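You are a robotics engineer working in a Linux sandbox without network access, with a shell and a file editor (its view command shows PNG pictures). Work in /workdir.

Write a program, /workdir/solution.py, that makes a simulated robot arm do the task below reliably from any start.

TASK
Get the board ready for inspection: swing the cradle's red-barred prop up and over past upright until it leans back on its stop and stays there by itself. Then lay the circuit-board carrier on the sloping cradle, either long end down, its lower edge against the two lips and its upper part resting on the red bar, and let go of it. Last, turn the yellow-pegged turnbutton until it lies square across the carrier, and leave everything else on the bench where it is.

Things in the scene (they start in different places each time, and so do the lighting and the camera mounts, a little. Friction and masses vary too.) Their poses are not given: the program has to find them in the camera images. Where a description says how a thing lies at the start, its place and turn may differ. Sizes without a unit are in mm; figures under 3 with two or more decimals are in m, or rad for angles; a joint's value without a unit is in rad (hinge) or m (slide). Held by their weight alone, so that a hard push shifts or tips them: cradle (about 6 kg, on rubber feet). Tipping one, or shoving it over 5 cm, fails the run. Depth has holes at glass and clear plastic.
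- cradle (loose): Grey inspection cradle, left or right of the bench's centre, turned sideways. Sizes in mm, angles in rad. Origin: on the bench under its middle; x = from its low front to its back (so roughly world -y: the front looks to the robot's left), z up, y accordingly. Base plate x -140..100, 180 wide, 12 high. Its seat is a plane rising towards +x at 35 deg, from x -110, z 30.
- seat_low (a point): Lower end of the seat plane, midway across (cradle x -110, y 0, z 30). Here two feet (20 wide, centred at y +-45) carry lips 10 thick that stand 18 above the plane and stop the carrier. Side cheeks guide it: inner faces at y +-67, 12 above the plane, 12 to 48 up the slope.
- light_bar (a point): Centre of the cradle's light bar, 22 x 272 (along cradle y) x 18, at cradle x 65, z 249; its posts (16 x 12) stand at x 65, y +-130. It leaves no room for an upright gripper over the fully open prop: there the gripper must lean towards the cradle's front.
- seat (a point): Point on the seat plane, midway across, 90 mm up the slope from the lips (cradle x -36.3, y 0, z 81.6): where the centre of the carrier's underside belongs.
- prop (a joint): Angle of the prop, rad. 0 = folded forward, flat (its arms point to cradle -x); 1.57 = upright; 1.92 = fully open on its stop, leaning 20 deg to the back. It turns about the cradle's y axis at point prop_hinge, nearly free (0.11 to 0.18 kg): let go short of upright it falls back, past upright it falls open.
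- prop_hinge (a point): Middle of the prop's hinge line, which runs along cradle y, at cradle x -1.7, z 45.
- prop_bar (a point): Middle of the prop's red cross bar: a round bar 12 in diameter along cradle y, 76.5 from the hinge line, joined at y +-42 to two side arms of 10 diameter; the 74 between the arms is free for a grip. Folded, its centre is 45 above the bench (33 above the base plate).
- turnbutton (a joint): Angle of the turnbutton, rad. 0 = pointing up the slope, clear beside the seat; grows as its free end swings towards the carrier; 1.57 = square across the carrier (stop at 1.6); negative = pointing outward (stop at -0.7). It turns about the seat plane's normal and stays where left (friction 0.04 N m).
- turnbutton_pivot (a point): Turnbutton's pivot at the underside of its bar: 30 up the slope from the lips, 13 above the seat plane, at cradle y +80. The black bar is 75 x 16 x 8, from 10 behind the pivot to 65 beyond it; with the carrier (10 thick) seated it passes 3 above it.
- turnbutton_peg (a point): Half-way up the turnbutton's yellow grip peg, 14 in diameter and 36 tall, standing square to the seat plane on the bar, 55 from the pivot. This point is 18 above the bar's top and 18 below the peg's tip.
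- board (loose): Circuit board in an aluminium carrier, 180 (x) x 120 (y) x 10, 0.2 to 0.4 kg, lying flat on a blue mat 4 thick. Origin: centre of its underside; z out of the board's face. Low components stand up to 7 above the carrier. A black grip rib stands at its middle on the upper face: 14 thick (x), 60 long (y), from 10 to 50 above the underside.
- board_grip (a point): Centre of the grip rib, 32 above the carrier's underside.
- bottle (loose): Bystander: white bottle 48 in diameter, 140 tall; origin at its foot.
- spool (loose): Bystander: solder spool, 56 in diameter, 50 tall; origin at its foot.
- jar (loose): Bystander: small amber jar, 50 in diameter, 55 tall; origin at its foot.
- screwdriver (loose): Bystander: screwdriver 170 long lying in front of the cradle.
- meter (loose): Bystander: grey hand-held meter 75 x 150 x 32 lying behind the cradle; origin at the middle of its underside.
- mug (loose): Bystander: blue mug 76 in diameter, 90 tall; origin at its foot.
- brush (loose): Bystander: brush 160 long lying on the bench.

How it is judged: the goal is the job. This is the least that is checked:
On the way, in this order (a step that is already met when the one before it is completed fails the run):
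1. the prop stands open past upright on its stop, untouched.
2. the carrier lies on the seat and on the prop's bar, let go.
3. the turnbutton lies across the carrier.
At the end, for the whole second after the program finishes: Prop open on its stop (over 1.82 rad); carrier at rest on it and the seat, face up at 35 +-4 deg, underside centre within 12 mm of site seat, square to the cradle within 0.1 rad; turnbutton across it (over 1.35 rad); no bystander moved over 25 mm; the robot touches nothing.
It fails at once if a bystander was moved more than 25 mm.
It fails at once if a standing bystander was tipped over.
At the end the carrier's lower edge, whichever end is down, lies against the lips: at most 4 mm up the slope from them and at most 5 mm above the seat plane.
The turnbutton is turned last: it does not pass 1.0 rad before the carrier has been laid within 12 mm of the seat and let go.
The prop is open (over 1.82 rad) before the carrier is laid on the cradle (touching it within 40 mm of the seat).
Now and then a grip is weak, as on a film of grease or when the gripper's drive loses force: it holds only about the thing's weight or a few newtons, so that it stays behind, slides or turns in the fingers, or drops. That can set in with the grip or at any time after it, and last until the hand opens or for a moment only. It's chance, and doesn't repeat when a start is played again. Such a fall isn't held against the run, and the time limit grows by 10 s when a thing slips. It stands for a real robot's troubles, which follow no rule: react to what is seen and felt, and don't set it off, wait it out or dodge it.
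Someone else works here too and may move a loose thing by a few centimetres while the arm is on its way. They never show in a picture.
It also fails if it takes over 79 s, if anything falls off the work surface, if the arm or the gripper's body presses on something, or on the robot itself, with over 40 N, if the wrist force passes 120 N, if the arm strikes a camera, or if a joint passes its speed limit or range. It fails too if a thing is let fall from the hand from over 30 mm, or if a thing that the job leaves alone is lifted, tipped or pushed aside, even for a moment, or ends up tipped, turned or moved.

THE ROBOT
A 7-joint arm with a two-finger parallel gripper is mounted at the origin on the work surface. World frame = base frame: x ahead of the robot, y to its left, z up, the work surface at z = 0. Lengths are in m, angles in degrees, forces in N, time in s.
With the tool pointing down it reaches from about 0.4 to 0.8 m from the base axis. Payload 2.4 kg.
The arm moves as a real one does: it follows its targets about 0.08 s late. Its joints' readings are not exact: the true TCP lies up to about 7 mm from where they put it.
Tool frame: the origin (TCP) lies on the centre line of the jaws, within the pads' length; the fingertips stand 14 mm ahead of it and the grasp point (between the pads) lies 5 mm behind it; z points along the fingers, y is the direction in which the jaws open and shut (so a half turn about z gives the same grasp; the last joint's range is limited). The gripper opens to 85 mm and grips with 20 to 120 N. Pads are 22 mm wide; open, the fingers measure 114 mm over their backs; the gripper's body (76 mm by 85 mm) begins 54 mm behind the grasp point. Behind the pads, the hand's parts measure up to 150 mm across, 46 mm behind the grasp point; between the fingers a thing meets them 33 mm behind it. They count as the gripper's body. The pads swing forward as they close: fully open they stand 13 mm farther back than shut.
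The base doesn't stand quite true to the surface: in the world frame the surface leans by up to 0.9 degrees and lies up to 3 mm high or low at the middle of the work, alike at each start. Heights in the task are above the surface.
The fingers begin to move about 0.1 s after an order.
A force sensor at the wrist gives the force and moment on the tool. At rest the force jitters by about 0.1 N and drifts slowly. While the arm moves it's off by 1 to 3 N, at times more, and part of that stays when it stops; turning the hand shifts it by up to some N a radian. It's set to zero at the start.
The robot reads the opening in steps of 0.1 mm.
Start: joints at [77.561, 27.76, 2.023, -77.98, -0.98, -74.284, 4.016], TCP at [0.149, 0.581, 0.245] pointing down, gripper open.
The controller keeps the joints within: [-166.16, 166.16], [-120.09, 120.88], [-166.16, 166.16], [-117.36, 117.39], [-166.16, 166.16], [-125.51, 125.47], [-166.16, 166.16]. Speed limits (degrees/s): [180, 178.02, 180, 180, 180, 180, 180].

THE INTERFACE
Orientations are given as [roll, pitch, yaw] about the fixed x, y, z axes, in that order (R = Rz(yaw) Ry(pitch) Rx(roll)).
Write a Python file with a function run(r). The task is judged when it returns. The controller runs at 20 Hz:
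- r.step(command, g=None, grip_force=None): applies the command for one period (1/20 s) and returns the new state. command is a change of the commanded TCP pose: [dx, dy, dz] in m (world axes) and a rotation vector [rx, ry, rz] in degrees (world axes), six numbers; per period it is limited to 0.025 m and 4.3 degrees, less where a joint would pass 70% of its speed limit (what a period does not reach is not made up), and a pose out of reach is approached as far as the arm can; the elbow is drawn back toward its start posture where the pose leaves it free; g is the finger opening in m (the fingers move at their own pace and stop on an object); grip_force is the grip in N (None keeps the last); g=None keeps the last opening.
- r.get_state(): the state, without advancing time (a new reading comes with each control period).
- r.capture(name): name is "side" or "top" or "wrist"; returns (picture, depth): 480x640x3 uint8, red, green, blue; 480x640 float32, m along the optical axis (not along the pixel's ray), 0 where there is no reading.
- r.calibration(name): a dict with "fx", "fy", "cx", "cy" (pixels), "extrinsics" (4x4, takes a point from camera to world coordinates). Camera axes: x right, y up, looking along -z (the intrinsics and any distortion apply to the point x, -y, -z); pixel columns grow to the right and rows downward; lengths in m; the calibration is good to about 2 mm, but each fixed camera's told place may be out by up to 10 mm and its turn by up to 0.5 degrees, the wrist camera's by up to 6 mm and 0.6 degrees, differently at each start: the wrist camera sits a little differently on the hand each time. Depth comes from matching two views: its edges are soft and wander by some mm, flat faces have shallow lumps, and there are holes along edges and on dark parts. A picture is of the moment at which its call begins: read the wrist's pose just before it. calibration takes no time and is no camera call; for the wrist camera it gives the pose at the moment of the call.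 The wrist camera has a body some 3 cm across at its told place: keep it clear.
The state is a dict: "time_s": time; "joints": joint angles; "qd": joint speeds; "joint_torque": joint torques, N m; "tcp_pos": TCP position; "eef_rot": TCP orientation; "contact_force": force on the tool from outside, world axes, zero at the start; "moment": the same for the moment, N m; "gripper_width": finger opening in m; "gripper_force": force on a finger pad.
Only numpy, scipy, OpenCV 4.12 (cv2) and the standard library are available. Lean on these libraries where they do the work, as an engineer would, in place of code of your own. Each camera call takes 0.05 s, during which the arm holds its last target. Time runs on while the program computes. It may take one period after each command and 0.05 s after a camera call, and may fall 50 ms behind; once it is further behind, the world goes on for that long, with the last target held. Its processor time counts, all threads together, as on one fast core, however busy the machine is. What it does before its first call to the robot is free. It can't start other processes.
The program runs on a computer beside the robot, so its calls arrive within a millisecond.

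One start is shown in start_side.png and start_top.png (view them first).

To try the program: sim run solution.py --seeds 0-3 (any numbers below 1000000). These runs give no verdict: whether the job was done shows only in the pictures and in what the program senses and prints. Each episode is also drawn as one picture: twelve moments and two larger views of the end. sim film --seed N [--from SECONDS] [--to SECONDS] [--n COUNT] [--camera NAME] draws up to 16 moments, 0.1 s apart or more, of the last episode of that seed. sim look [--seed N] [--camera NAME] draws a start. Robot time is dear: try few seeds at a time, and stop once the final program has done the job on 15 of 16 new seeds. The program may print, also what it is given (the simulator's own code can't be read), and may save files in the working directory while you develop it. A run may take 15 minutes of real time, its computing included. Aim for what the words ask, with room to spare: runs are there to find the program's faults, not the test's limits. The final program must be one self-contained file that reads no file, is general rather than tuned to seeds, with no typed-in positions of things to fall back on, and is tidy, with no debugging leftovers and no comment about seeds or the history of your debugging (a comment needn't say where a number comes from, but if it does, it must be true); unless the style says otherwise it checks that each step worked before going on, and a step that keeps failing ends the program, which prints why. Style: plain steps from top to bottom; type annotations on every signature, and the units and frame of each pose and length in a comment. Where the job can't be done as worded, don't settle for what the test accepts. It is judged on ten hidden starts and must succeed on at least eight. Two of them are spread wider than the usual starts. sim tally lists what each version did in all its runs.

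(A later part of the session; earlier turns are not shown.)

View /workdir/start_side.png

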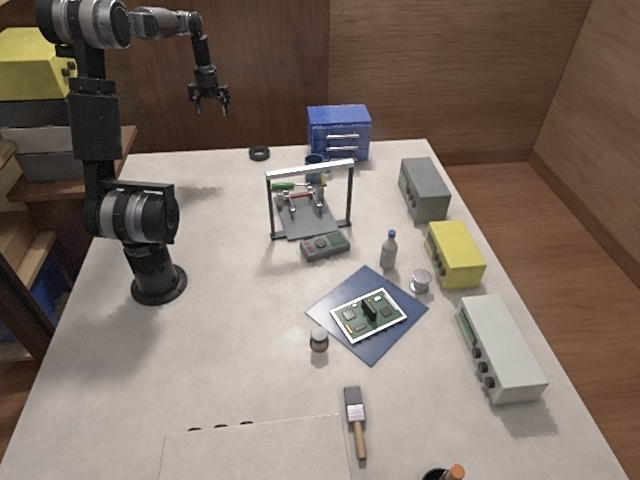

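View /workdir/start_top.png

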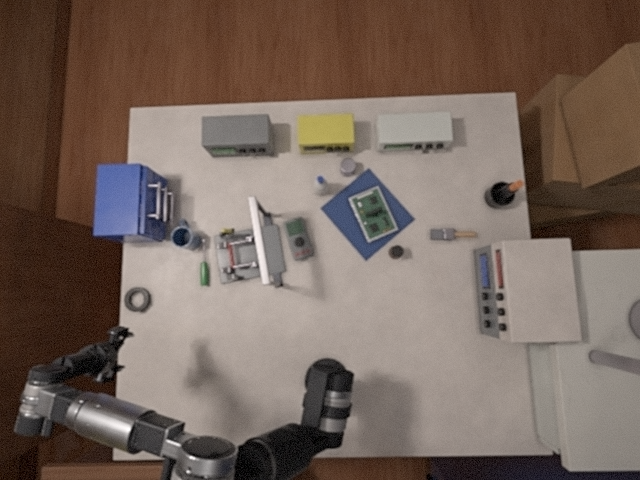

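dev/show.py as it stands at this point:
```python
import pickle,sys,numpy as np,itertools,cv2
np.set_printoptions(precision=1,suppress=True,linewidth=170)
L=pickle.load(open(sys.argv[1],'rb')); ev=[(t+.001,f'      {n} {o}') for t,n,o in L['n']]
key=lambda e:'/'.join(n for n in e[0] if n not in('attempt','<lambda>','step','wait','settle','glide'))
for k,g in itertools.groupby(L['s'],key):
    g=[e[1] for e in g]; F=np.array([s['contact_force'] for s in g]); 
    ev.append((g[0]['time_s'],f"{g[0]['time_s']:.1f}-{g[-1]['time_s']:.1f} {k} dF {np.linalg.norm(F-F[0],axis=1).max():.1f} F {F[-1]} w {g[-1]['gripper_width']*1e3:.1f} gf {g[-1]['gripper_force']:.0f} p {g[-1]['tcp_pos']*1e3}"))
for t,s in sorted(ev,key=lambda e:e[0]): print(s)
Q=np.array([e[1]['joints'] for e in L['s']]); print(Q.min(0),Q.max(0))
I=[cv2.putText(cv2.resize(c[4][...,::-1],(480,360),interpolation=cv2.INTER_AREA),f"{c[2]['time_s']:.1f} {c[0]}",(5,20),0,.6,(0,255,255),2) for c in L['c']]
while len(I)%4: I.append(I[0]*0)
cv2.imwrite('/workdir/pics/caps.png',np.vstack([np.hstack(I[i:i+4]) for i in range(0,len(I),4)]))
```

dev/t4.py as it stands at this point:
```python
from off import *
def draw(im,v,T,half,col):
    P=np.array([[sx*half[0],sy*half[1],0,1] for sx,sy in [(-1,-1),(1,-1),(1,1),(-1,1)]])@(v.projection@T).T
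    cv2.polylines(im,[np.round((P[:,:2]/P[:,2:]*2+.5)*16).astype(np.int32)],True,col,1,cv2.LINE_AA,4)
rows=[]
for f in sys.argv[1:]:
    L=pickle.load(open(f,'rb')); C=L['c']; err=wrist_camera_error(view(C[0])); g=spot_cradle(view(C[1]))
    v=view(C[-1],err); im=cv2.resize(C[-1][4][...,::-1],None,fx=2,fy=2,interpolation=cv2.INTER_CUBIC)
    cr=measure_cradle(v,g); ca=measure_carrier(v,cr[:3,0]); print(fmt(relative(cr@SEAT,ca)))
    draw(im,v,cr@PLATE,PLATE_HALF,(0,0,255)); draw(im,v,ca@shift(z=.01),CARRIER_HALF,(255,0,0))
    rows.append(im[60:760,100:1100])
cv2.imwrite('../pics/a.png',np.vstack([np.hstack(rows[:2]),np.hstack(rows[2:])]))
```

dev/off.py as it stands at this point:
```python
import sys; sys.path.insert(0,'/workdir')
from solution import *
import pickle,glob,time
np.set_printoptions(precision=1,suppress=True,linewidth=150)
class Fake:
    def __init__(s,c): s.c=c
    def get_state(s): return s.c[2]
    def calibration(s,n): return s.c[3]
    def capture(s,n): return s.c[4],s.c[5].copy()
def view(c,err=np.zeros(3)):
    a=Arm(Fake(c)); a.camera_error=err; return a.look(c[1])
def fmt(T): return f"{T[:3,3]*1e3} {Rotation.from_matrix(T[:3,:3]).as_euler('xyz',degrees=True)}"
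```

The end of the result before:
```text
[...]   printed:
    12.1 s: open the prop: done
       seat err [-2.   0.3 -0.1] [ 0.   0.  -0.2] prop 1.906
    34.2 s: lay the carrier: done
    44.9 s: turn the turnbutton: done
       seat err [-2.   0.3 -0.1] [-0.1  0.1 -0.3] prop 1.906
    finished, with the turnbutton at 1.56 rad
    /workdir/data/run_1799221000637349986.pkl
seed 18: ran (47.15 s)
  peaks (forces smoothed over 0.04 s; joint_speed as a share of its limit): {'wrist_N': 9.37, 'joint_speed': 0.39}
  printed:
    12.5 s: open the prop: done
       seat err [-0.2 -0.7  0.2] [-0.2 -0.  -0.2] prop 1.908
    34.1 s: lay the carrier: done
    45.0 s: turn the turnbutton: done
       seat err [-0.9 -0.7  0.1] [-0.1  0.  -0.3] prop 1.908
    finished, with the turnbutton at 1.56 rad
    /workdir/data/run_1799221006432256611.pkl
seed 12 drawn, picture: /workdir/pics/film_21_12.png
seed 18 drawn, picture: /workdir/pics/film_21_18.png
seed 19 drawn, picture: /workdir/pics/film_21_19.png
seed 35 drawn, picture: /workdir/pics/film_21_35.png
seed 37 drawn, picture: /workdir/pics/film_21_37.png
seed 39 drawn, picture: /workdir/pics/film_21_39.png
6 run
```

```bash
cd /workdir/dev; python3 show.py ../data/run_1799221000637349986.pkl | grep -E "measure_cradle|measure_peg|^\["; python3 show.py ../data/run_1799220966273861927.pkl; python3 t4.py ../data/run_1799221000637349986.pkl 2>&1 | head -1
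```

View /workdir/pics/caps.png

View /workdir/pics/film_21_19.png

```text
      measure_cradle [415.4 253.8  -1. ] [ -0.    0.2 -81. ]
      measure_cradle [414.6 254.7  -1.4] [  0.1   0.2 -81.6]
      measure_cradle [414.9 251.9  -0.9] [  0.    0.1 -81. ]
      measure_peg [0.0837, 0.0934]
      measure_cradle [413.8 252.8  -0.5] [ -0.3   0.1 -81. ]
      measure_cradle [414.5 251.7  -0.9] [  0.    0.1 -81.1]
      measure_peg [0.0838, 0.0939]
      measure_cradle [414.5 251.7  -0.9] [  0.    0.1 -81. ]
      measure_peg [0.0841, 0.094]
      measure_peg [0.0809, 0.0952]
      measure_cradle [414.6 251.8  -1. ] [ -0.    0.1 -81.1]
      measure_peg [0.0302, 0.0263]
      measure_cradle [414.7 251.9  -1. ] [  0.1   0.1 -81. ]
      measure_peg [0.0305, 0.0265]
[ -27.     7.1  -14.1 -102.3  -29.1  -92.   -86.5] [ 77.7  51.6  14.5 -55.5   6.8 -43.4  57.8]
      wrist_camera_error [-0.0014, -0.0028, -0.0004]
      spot_cradle [589.4 132.5   0. ] [   0.     0.  -109.3]
0.1-0.1 open_prop/order_fingers dF 0.0 F [0.1 0.  0. ] w 85.4 gf 0 p [148.8 580.9 244.3]
      least_tilt [0. 0. 0.] [0. 0. 0.]
0.2-5.6 open_prop/survey_cradle/travel/move dF 2.4 F [-0.  -0.3 -0.2] w 40.0 gf 0 p [611.5 204.8 108.5]
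      measure_cradle [585.3 130.7  -3.9] [  -0.1    0.4 -109.1]
      measure_prop 0.0043
      least_tilt [0. 0. 0.] [0. 0. 0.]
      least_tilt [0. 0. 0.] [0. 0. 0.]
      measure_cradle [585.4 131.5  -3.6] [  -0.1    0.4 -109.3]
5.7-7.2 open_prop/move dF 1.1 F [ 0.1 -0.3  0. ] w 40.0 gf 0 p [611.3 205.3  38. ]
7.2-7.6 open_prop/grip/fingers dF 15.5 F [-2.7 -3.8  2.4] w 11.1 gf 22 p [610.9 203.9  38.3]
7.7-11.2 open_prop/swing_prop dF 15.3 F [-0.6  2.9  1.6] w 11.0 gf 22 p [578.2 107.7 112.1]
11.2-11.7 open_prop/fingers dF 3.9 F [ 0.2 -0.2  0. ] w 40.0 gf 0 p [578.4 107.1 111.9]
11.7-12.2 open_prop/back_off/move dF 1.9 F [ 0.4 -0.6 -0.1] w 40.0 gf 0 p [590.5 139.8 161.9]
      least_tilt [0. 0. 0.] [0. 0. 0.]
12.3-12.9 open_prop/survey_cradle/travel/move dF 1.4 F [ 0.1 -0.4 -0.7] w 40.0 gf 0 p [626.5 216.7 199.2]
      measure_cradle [585.  129.7  -3.7] [  -0.1    0.4 -108.8]
      measure_prop 1.9092
      measure_peg [0.0859, 0.0746]
      measure_turnbutton 0.0966
13.2-13.2 lay_carrier/pick_up_carrier/order_fingers dF 0.0 F [-0.  -0.2 -0.2] w 40.0 gf 0 p [626.6 216.6 199.1]
      least_tilt [0. 0. 0.] [0. 0. 0.]
13.2-17.6 lay_carrier/pick_up_carrier/travel/move dF 2.4 F [ 0.2  0.  -0.5] w 46.0 gf 0 p [ 547.1 -263.7  101.9]
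      measure_carrier [ 547.5 -262.9   -1.8] [  1.    0.4 -28.9]
      least_tilt [0. 0. 0.] [0. 0. 0.]
      measure_carrier [ 547.3 -264.3   -1.8] [  1.    0.4 -28.9]
17.8-18.8 lay_carrier/pick_up_carrier/move dF 0.9 F [0.1 0.1 0. ] w 46.0 gf 0 p [ 547.3 -264.6   32.9]
18.9-19.2 lay_carrier/pick_up_carrier/grip/fingers dF 10.4 F [ 1.5 -0.5  4.2] w 13.1 gf 62 p [ 547.4 -264.6   33.1]
      measure_carrier [ 546.2 -264.7   -1.9] [  1.    0.4 -29.1]
      held_carrier [-1.3 -0.7 35. ] [179.9   0.   90.2]
19.4-20.4 lay_carrier/pick_up_carrier/move dF 8.6 F [ 0.1  0.2 -3. ] w 13.1 gf 60 p [ 548.  -266.   124.6]
      measure_carrier [ 547.  -265.2   14. ] [  1.    0.3 -29.2]
      held_carrier [-1.2 -0.7 35. ] [179.9   0.   90.3]
      measure_carrier [ 547.  -266.3   89.5] [  1.    0.3 -29.1]
      held_carrier [-1.3 -0.6 35. ] [179.9   0.   90.2]
      measure_carrier [ 546.9 -266.2   89.2] [  1.    0.3 -29.2]
      held_carrier [-1.1 -0.6 35. ] [179.9   0.   90.3]
      least_tilt [0. 0. 0.] [0. 0. 0.]
20.6-25.1 lay_carrier/seat_carrier/survey_cradle/travel/move dF 2.7 F [-0.  -0.2 -2.9] w 13.1 gf 60 p [607.  234.4 183.9]
      measure_cradle [584.8 130.3  -3.4] [  -0.4    0.4 -109. ]
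      measure_carrier [599.6 216.1 154.9] [   0.1  -34.5 -108.9]
      held_carrier [-1.2 -0.1 35. ] [179.8   0.   90.4]
25.2-26.9 lay_carrier/seat_carrier/move dF 1.7 F [ 0.4 -0.1 -3.1] w 13.1 gf 60 p [602.9 179.1 117. ]
      measure_carrier [601.1 176.6 112.8] [  -0.3  -34.7 -108.8]
      held_carrier [-1.  -0.2 35.1] [179.9   0.   90.5]
26.9-29.1 lay_carrier/seat_carrier/feel dF 4.8 F [-0.1  1.  -0.1] w 13.1 gf 61 p [603.2 181.5 107.1]
29.1-29.6 lay_carrier/seat_carrier/fingers dF 1.5 F [ 0.3 -0.3 -0.2] w 40.0 gf 0 p [603.5 180.6 107.2]
29.6-30.1 lay_carrier/seat_carrier/back_off/move dF 1.8 F [ 0.4 -0.5  0.1] w 40.0 gf 0 p [615.4 211.9 157.1]
      least_tilt [0. 0. 0.] [0. 0. 0.]
30.2-30.9 lay_carrier/check_carrier/check_carrier/survey_cradle/travel/move dF 2.8 F [ 0.4 -0.5 -0.2] w 40.0 gf 0 p [626.1 215.3 196.4]
      measure_cradle [584.7 129.8  -3.6] [  -0.2    0.4 -108.9]
      measure_carrier [595.8 164.2  78. ] [   0.1  -34.6 -109.2]
      measure_peg [0.0855, 0.0748]
      measure_turnbutton 0.0941
30.9-30.9 set_turnbutton/order_fingers dF 0.0 F [ 0.1 -0.6 -0.1] w 40.0 gf 0 p [626.  215.5 196.2]
      least_tilt [0. 0. 0.] [0. 0. 0.]
31.0-31.2 set_turnbutton/survey_cradle/travel/move dF 0.6 F [ 0.  -0.4  0.1] w 36.0 gf 0 p [624.6 216.  196.8]
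      measure_cradle [584.7 129.6  -3.6] [  -0.2    0.4 -108.9]
      measure_peg [0.0858, 0.075]
      measure_turnbutton 0.0901
      least_tilt [0. 0. 0.] [ 0. 10.  0.]
31.4-33.4 set_turnbutton/travel/move dF 1.0 F [ 0.   0.1 -0.2] w 36.0 gf 0 p [689.2 201.3 161.4]
      measure_peg [0.0833, 0.0746]
33.5-35.1 set_turnbutton/move dF 0.7 F [ 0. -0.  0.] w 36.0 gf 0 p [679.  173.  115.5]
35.2-35.5 set_turnbutton/fingers dF 0.2 F [-0.  -0.1  0. ] w 18.0 gf 0 p [679.  173.  115.2]
35.5-39.1 set_turnbutton dF 1.7 F [-0.  -0.4 -0. ] w 18.0 gf 0 p [648.1 231.7  84.1]
39.1-39.5 set_turnbutton/fingers dF 0.3 F [ 0.1 -0.3  0.1] w 32.0 gf 0 p [648.  231.3  84.3]
39.5-40.0 set_turnbutton/move dF 2.4 F [ 0. -0. -0.] w 32.0 gf 0 p [659.9 262.8 134.9]
      least_tilt [0. 0. 0.] [0. 0. 0.]
40.1-41.3 set_turnbutton/survey_cradle/travel/move dF 1.7 F [ 0.  -0.3  0. ] w 32.0 gf 0 p [624.9 215.4 196.6]
      measure_cradle [584.8 129.7  -3.7] [  -0.1    0.4 -108.9]
      measure_peg [0.03, 0.0263]
      measure_turnbutton 1.5711
      least_tilt [0. 0. 0.] [0. 0. 0.]
41.4-42.1 check_carrier/check_carrier/survey_cradle/travel/move dF 0.3 F [ 0.1 -0.1  0.1] w 32.0 gf 0 p [625.2 215.3 197.8]
      measure_cradle [584.7 129.7  -3.7] [  -0.2    0.4 -108.9]
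      measure_carrier [595.9 164.1  78. ] [   0.2  -34.5 -109.4]
      measure_peg [0.0299, 0.026]
      measure_turnbutton 1.5735
[ -26.5   22.4  -14.   -87.9  -28.6 -104.5  -83.9] [ 77.7  62.5  10.9 -42.3   8.8 -50.6  51.9]
[-2.1  0.3 -0.1] [-0.1  0.1 -0.3]
```

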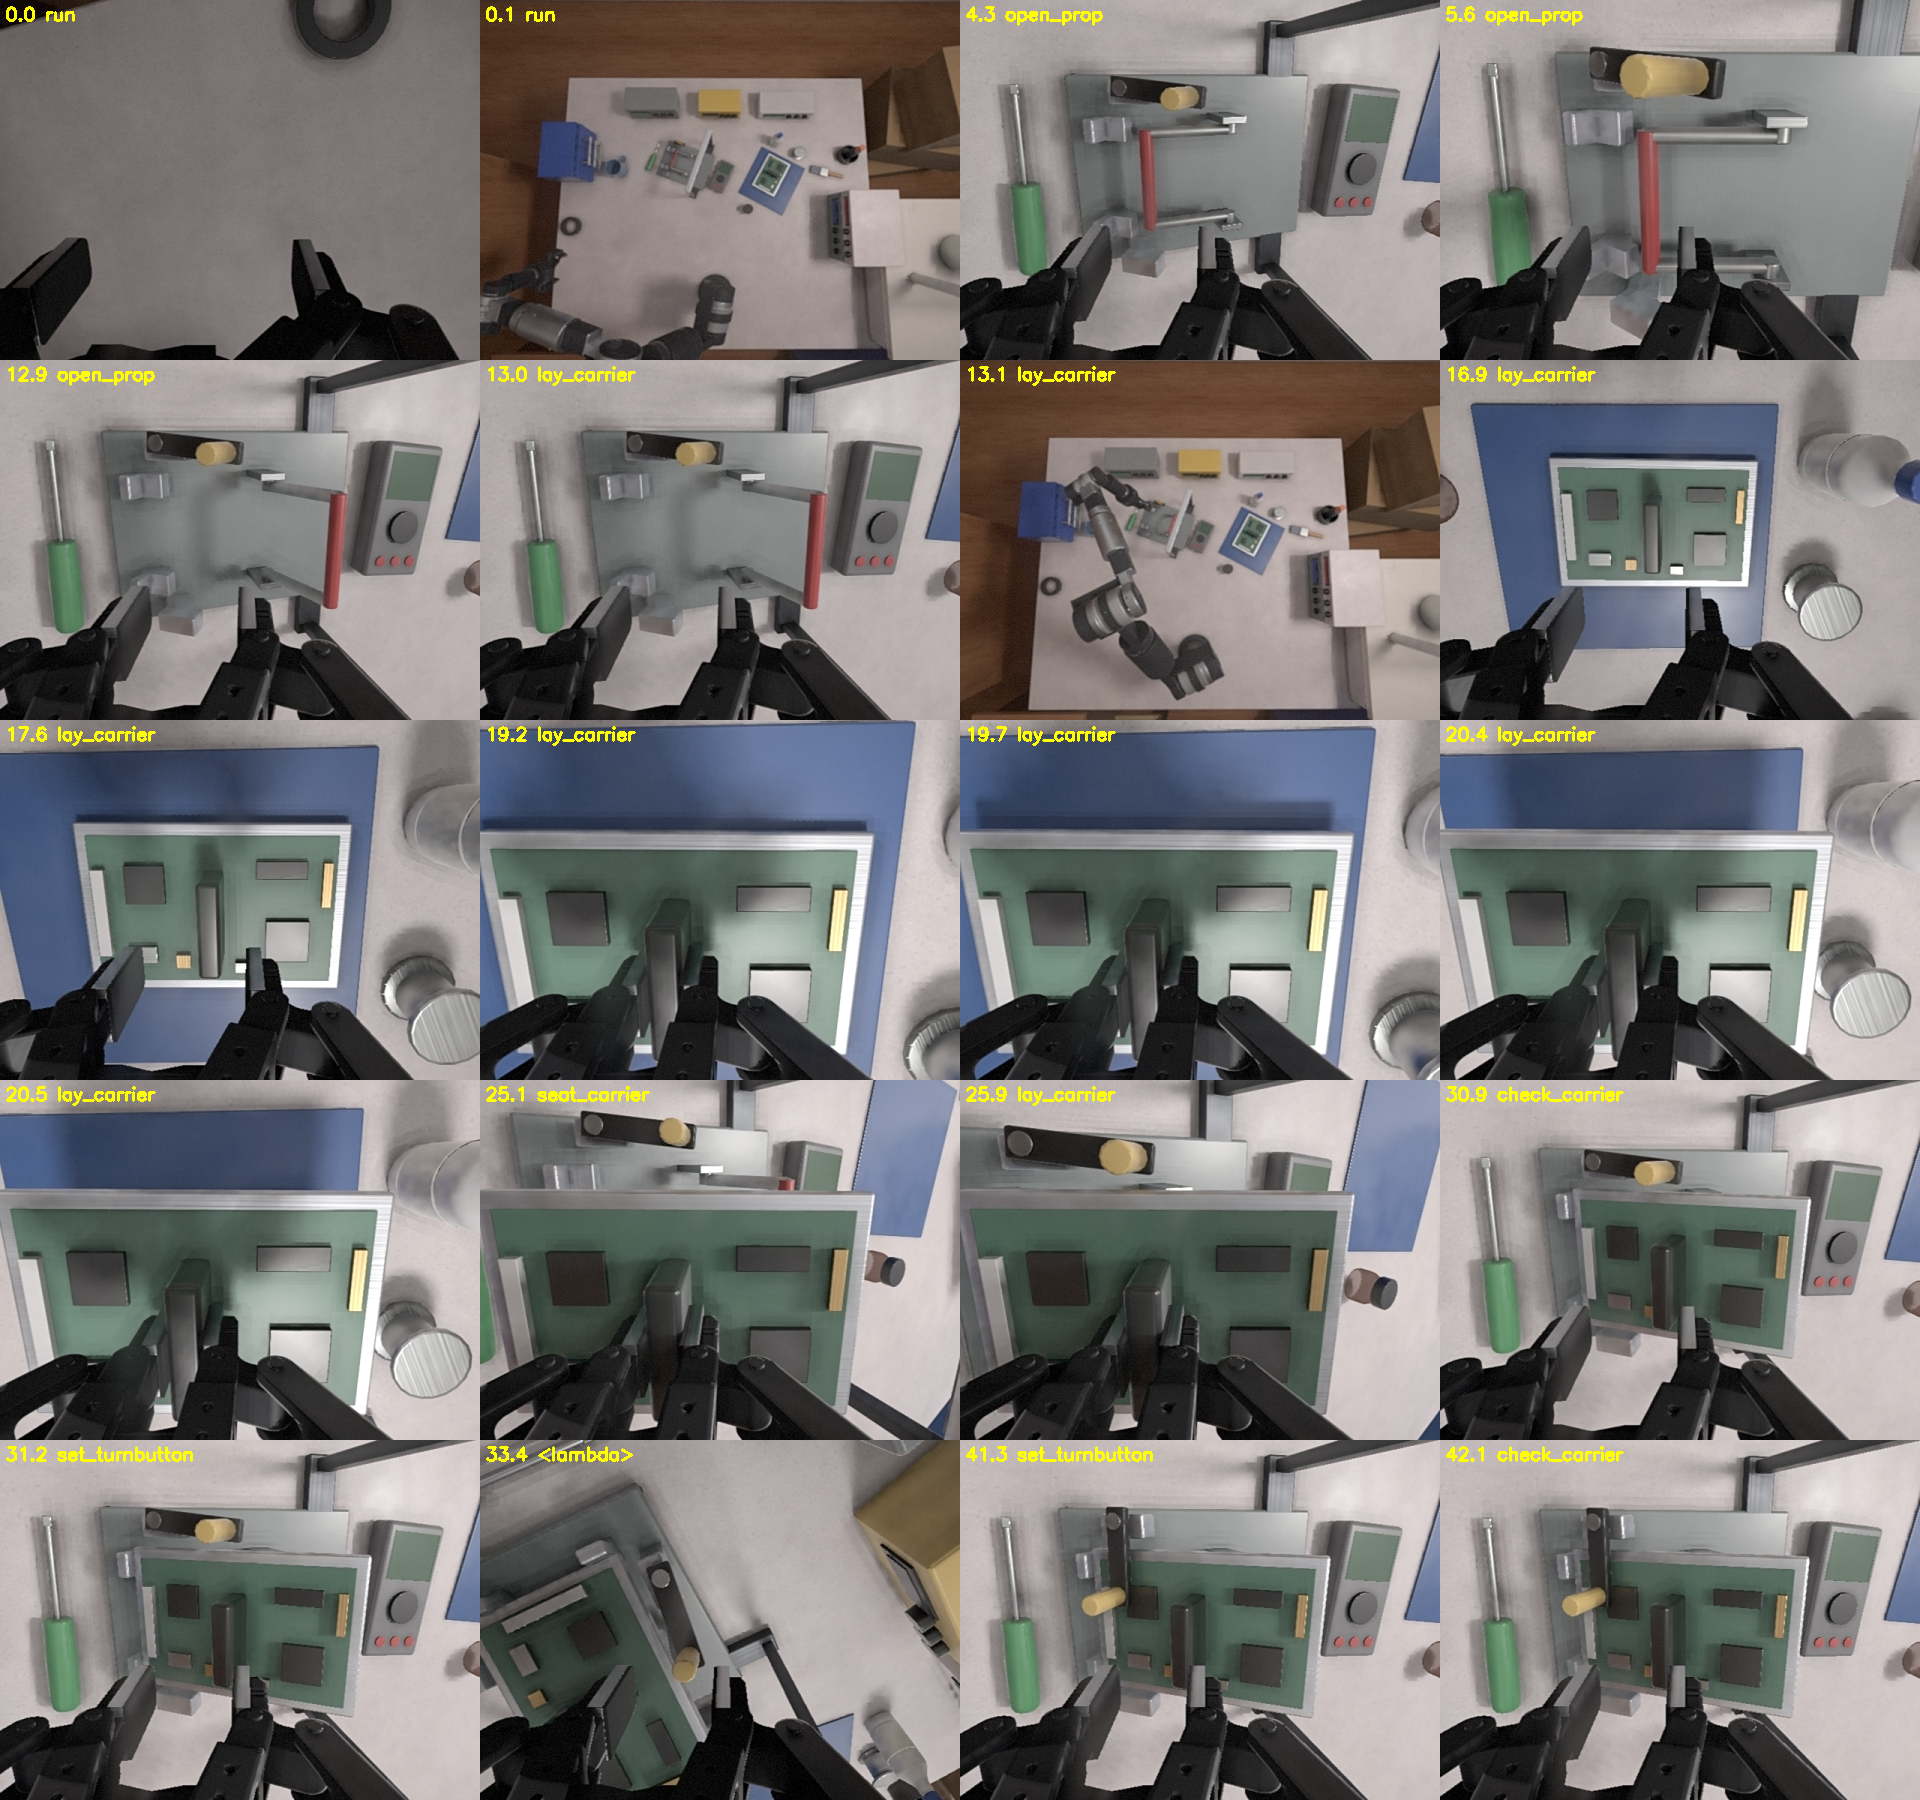

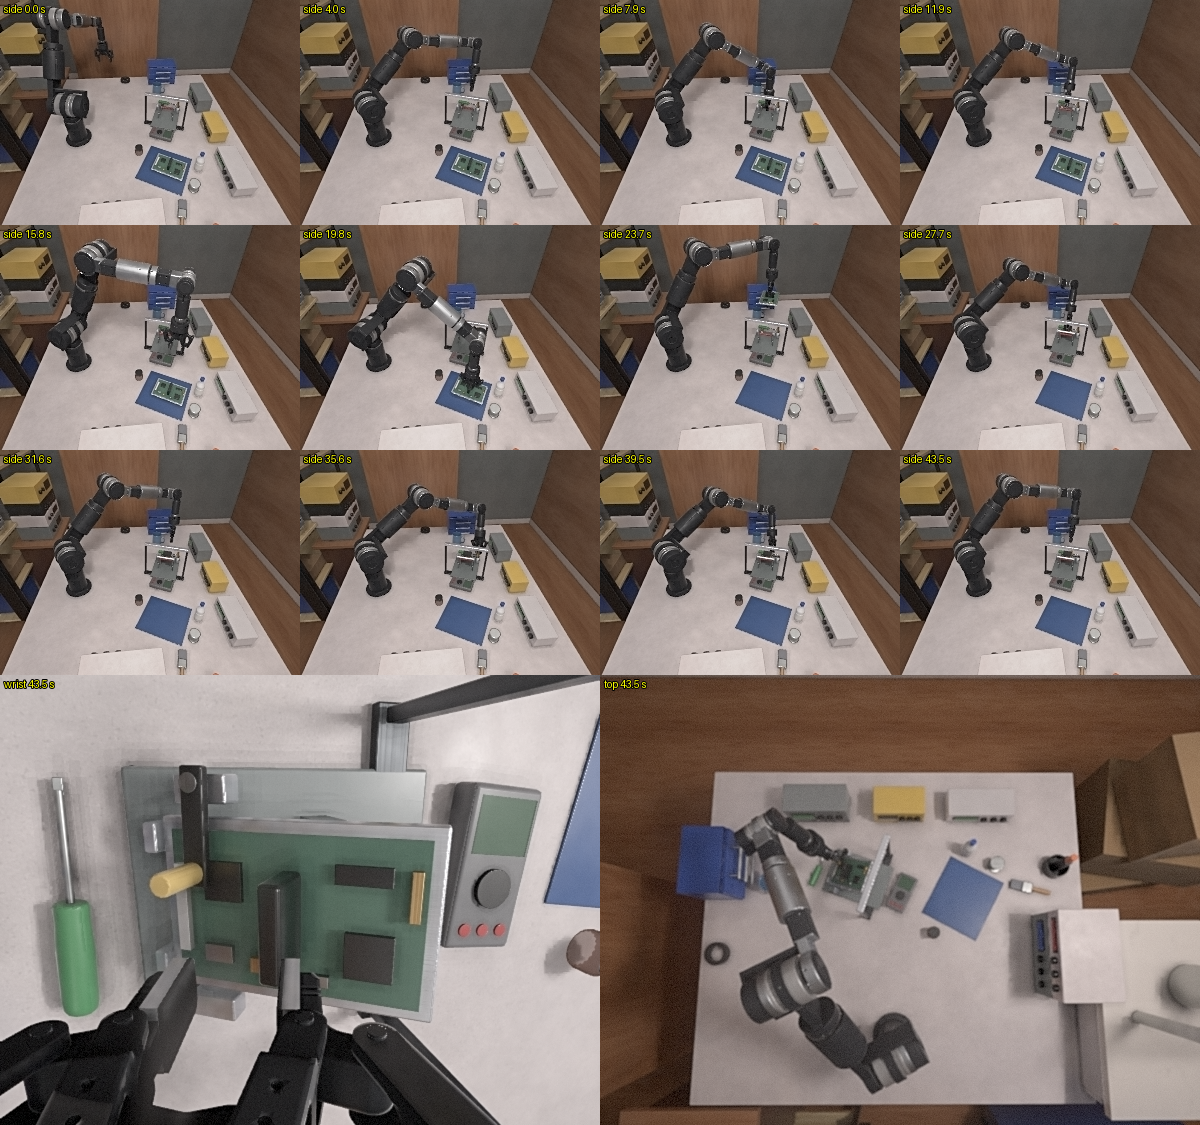

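```bash
cd /workdir/dev; cat > t7.py <<'E'
from off import *
np.set_printoptions(precision=2)
for f in sorted(glob.glob('../data/run_*'))[1:]:
    C=pickle.load(open(f,'rb'))['c']; 
    if len(C)<5: continue
    err=wrist_camera_error(view(C[0])); vt=view(C[1]); g=spot_cradle(vt)
    v=view(C[-1],err); cr=measure_cradle(v,g); ca=measure_carrier(v,cr[:3,0])
    def st(v,m): r,g,b=v.rgb[m].T; return f"{np.median(g/r):.2f}/{np.median(g/b):.2f}"
    P=local(cr,v.points); Q=local(ca,v.points); T=local(g,vt.points)
    pl=(abs(P[...,2]-.012)<.002)&(abs(P[...,0]+.02)<.12)&(abs(P[...,1])<.09)
    fr=(abs(Q[...,2]-.01)<.002)&(abs(Q[...,0])<.08)&(abs(abs(Q[...,1])-.056)<.002)
    S=local(cr@SLOPE,v.points); pg=(abs(S[...,2]-.057)<.002)&(np.hypot(S[...,0]-.03,S[...,1]-.025)<.005)
    v2=view(C[2],err); P2=local(cr,v2.points); rd=(abs(P2[...,2]-.05)<.003)&(abs(P2[...,0]+.078)<.003)&(abs(P2[...,1])<.03)
    print('wrist plate',st(v,pl),'bench',st(v,abs(P[...,2])<.002),'frame',st(v,fr),'pcb',st(v,green_board(v)[1]),'peg',st(v,pg),'red',st(v2,rd),'| top plate',st(vt,(abs(T[...,0]+.03)<.03)&(abs(T[...,1])<.03)&(T[...,2]<.04)),'pcb',st(vt,green_board(vt)[1]))
E
python3 t7.py 2>&1
```

```text
wrist plate 1.02/0.96 bench 1.00/1.00 frame 1.02/1.01 pcb 1.15/1.09 peg 0.96/1.46 red 0.52/1.00 | top plate 1.02/0.96 pcb 1.22/1.13
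wrist plate 1.04/0.99 bench 1.00/1.00 frame 1.01/0.99 pcb 1.17/1.10 peg 0.92/1.31 red 0.53/1.00 | top plate 1.05/0.98 pcb 1.19/1.11
wrist plate 1.05/0.96 bench 1.00/1.00 frame 1.03/0.97 pcb 1.29/1.12 peg 0.91/1.46 red 0.48/0.98 | top plate 1.06/0.95 pcb 1.27/1.11
wrist plate 1.00/0.97 bench 1.00/1.00 frame 0.99/0.98 pcb 1.19/1.11 peg 0.93/1.53 red 0.53/0.98 | top plate 1.01/0.95 pcb 1.17/1.07
wrist plate 1.01/0.99 bench 1.00/1.00 frame 0.99/0.98 pcb 1.22/1.11 peg 0.94/1.44 red 0.50/1.00 | top plate 1.01/0.98 pcb 1.15/1.09
wrist plate 1.02/0.99 bench 1.00/1.00 frame 1.01/0.99 pcb 1.25/1.11 peg 0.95/1.52 red 0.50/1.00 | top plate 1.04/0.98 pcb 1.17/1.07
wrist plate 1.04/0.96 bench 1.00/1.00 frame 0.96/0.97 pcb 1.30/1.14 peg 0.89/1.50 red 0.49/0.99 | top plate 1.05/0.95 pcb 1.19/1.07
wrist plate 1.06/1.00 bench 1.00/1.00 frame 1.02/0.99 pcb 1.27/1.13 peg 0.89/1.47 red 0.60/0.99 | top plate 1.08/1.00 pcb 1.23/1.09
wrist plate 0.99/0.96 bench 1.00/1.00 frame 0.96/1.00 pcb 1.24/1.14 peg 0.92/1.52 red 0.50/0.98 | top plate 0.99/0.95 pcb 1.21/1.10
wrist plate 1.04/0.98 bench 1.00/1.00 frame 0.99/0.98 pcb 1.26/1.11 peg 0.90/1.53 red 0.53/0.99 | top plate 1.05/0.97 pcb 1.15/1.05
wrist plate 1.02/0.96 bench 1.00/1.00 frame 1.00/0.95 pcb 1.23/1.09 peg 0.96/1.42 red 0.50/0.97 | top plate 1.02/0.95 pcb 1.27/1.09
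wrist plate 1.04/0.95 bench 1.00/1.00 frame 0.98/0.99 pcb 1.30/1.12 peg 0.95/1.49 red 0.54/0.97 | top plate 1.06/0.94 pcb 1.27/1.08
```

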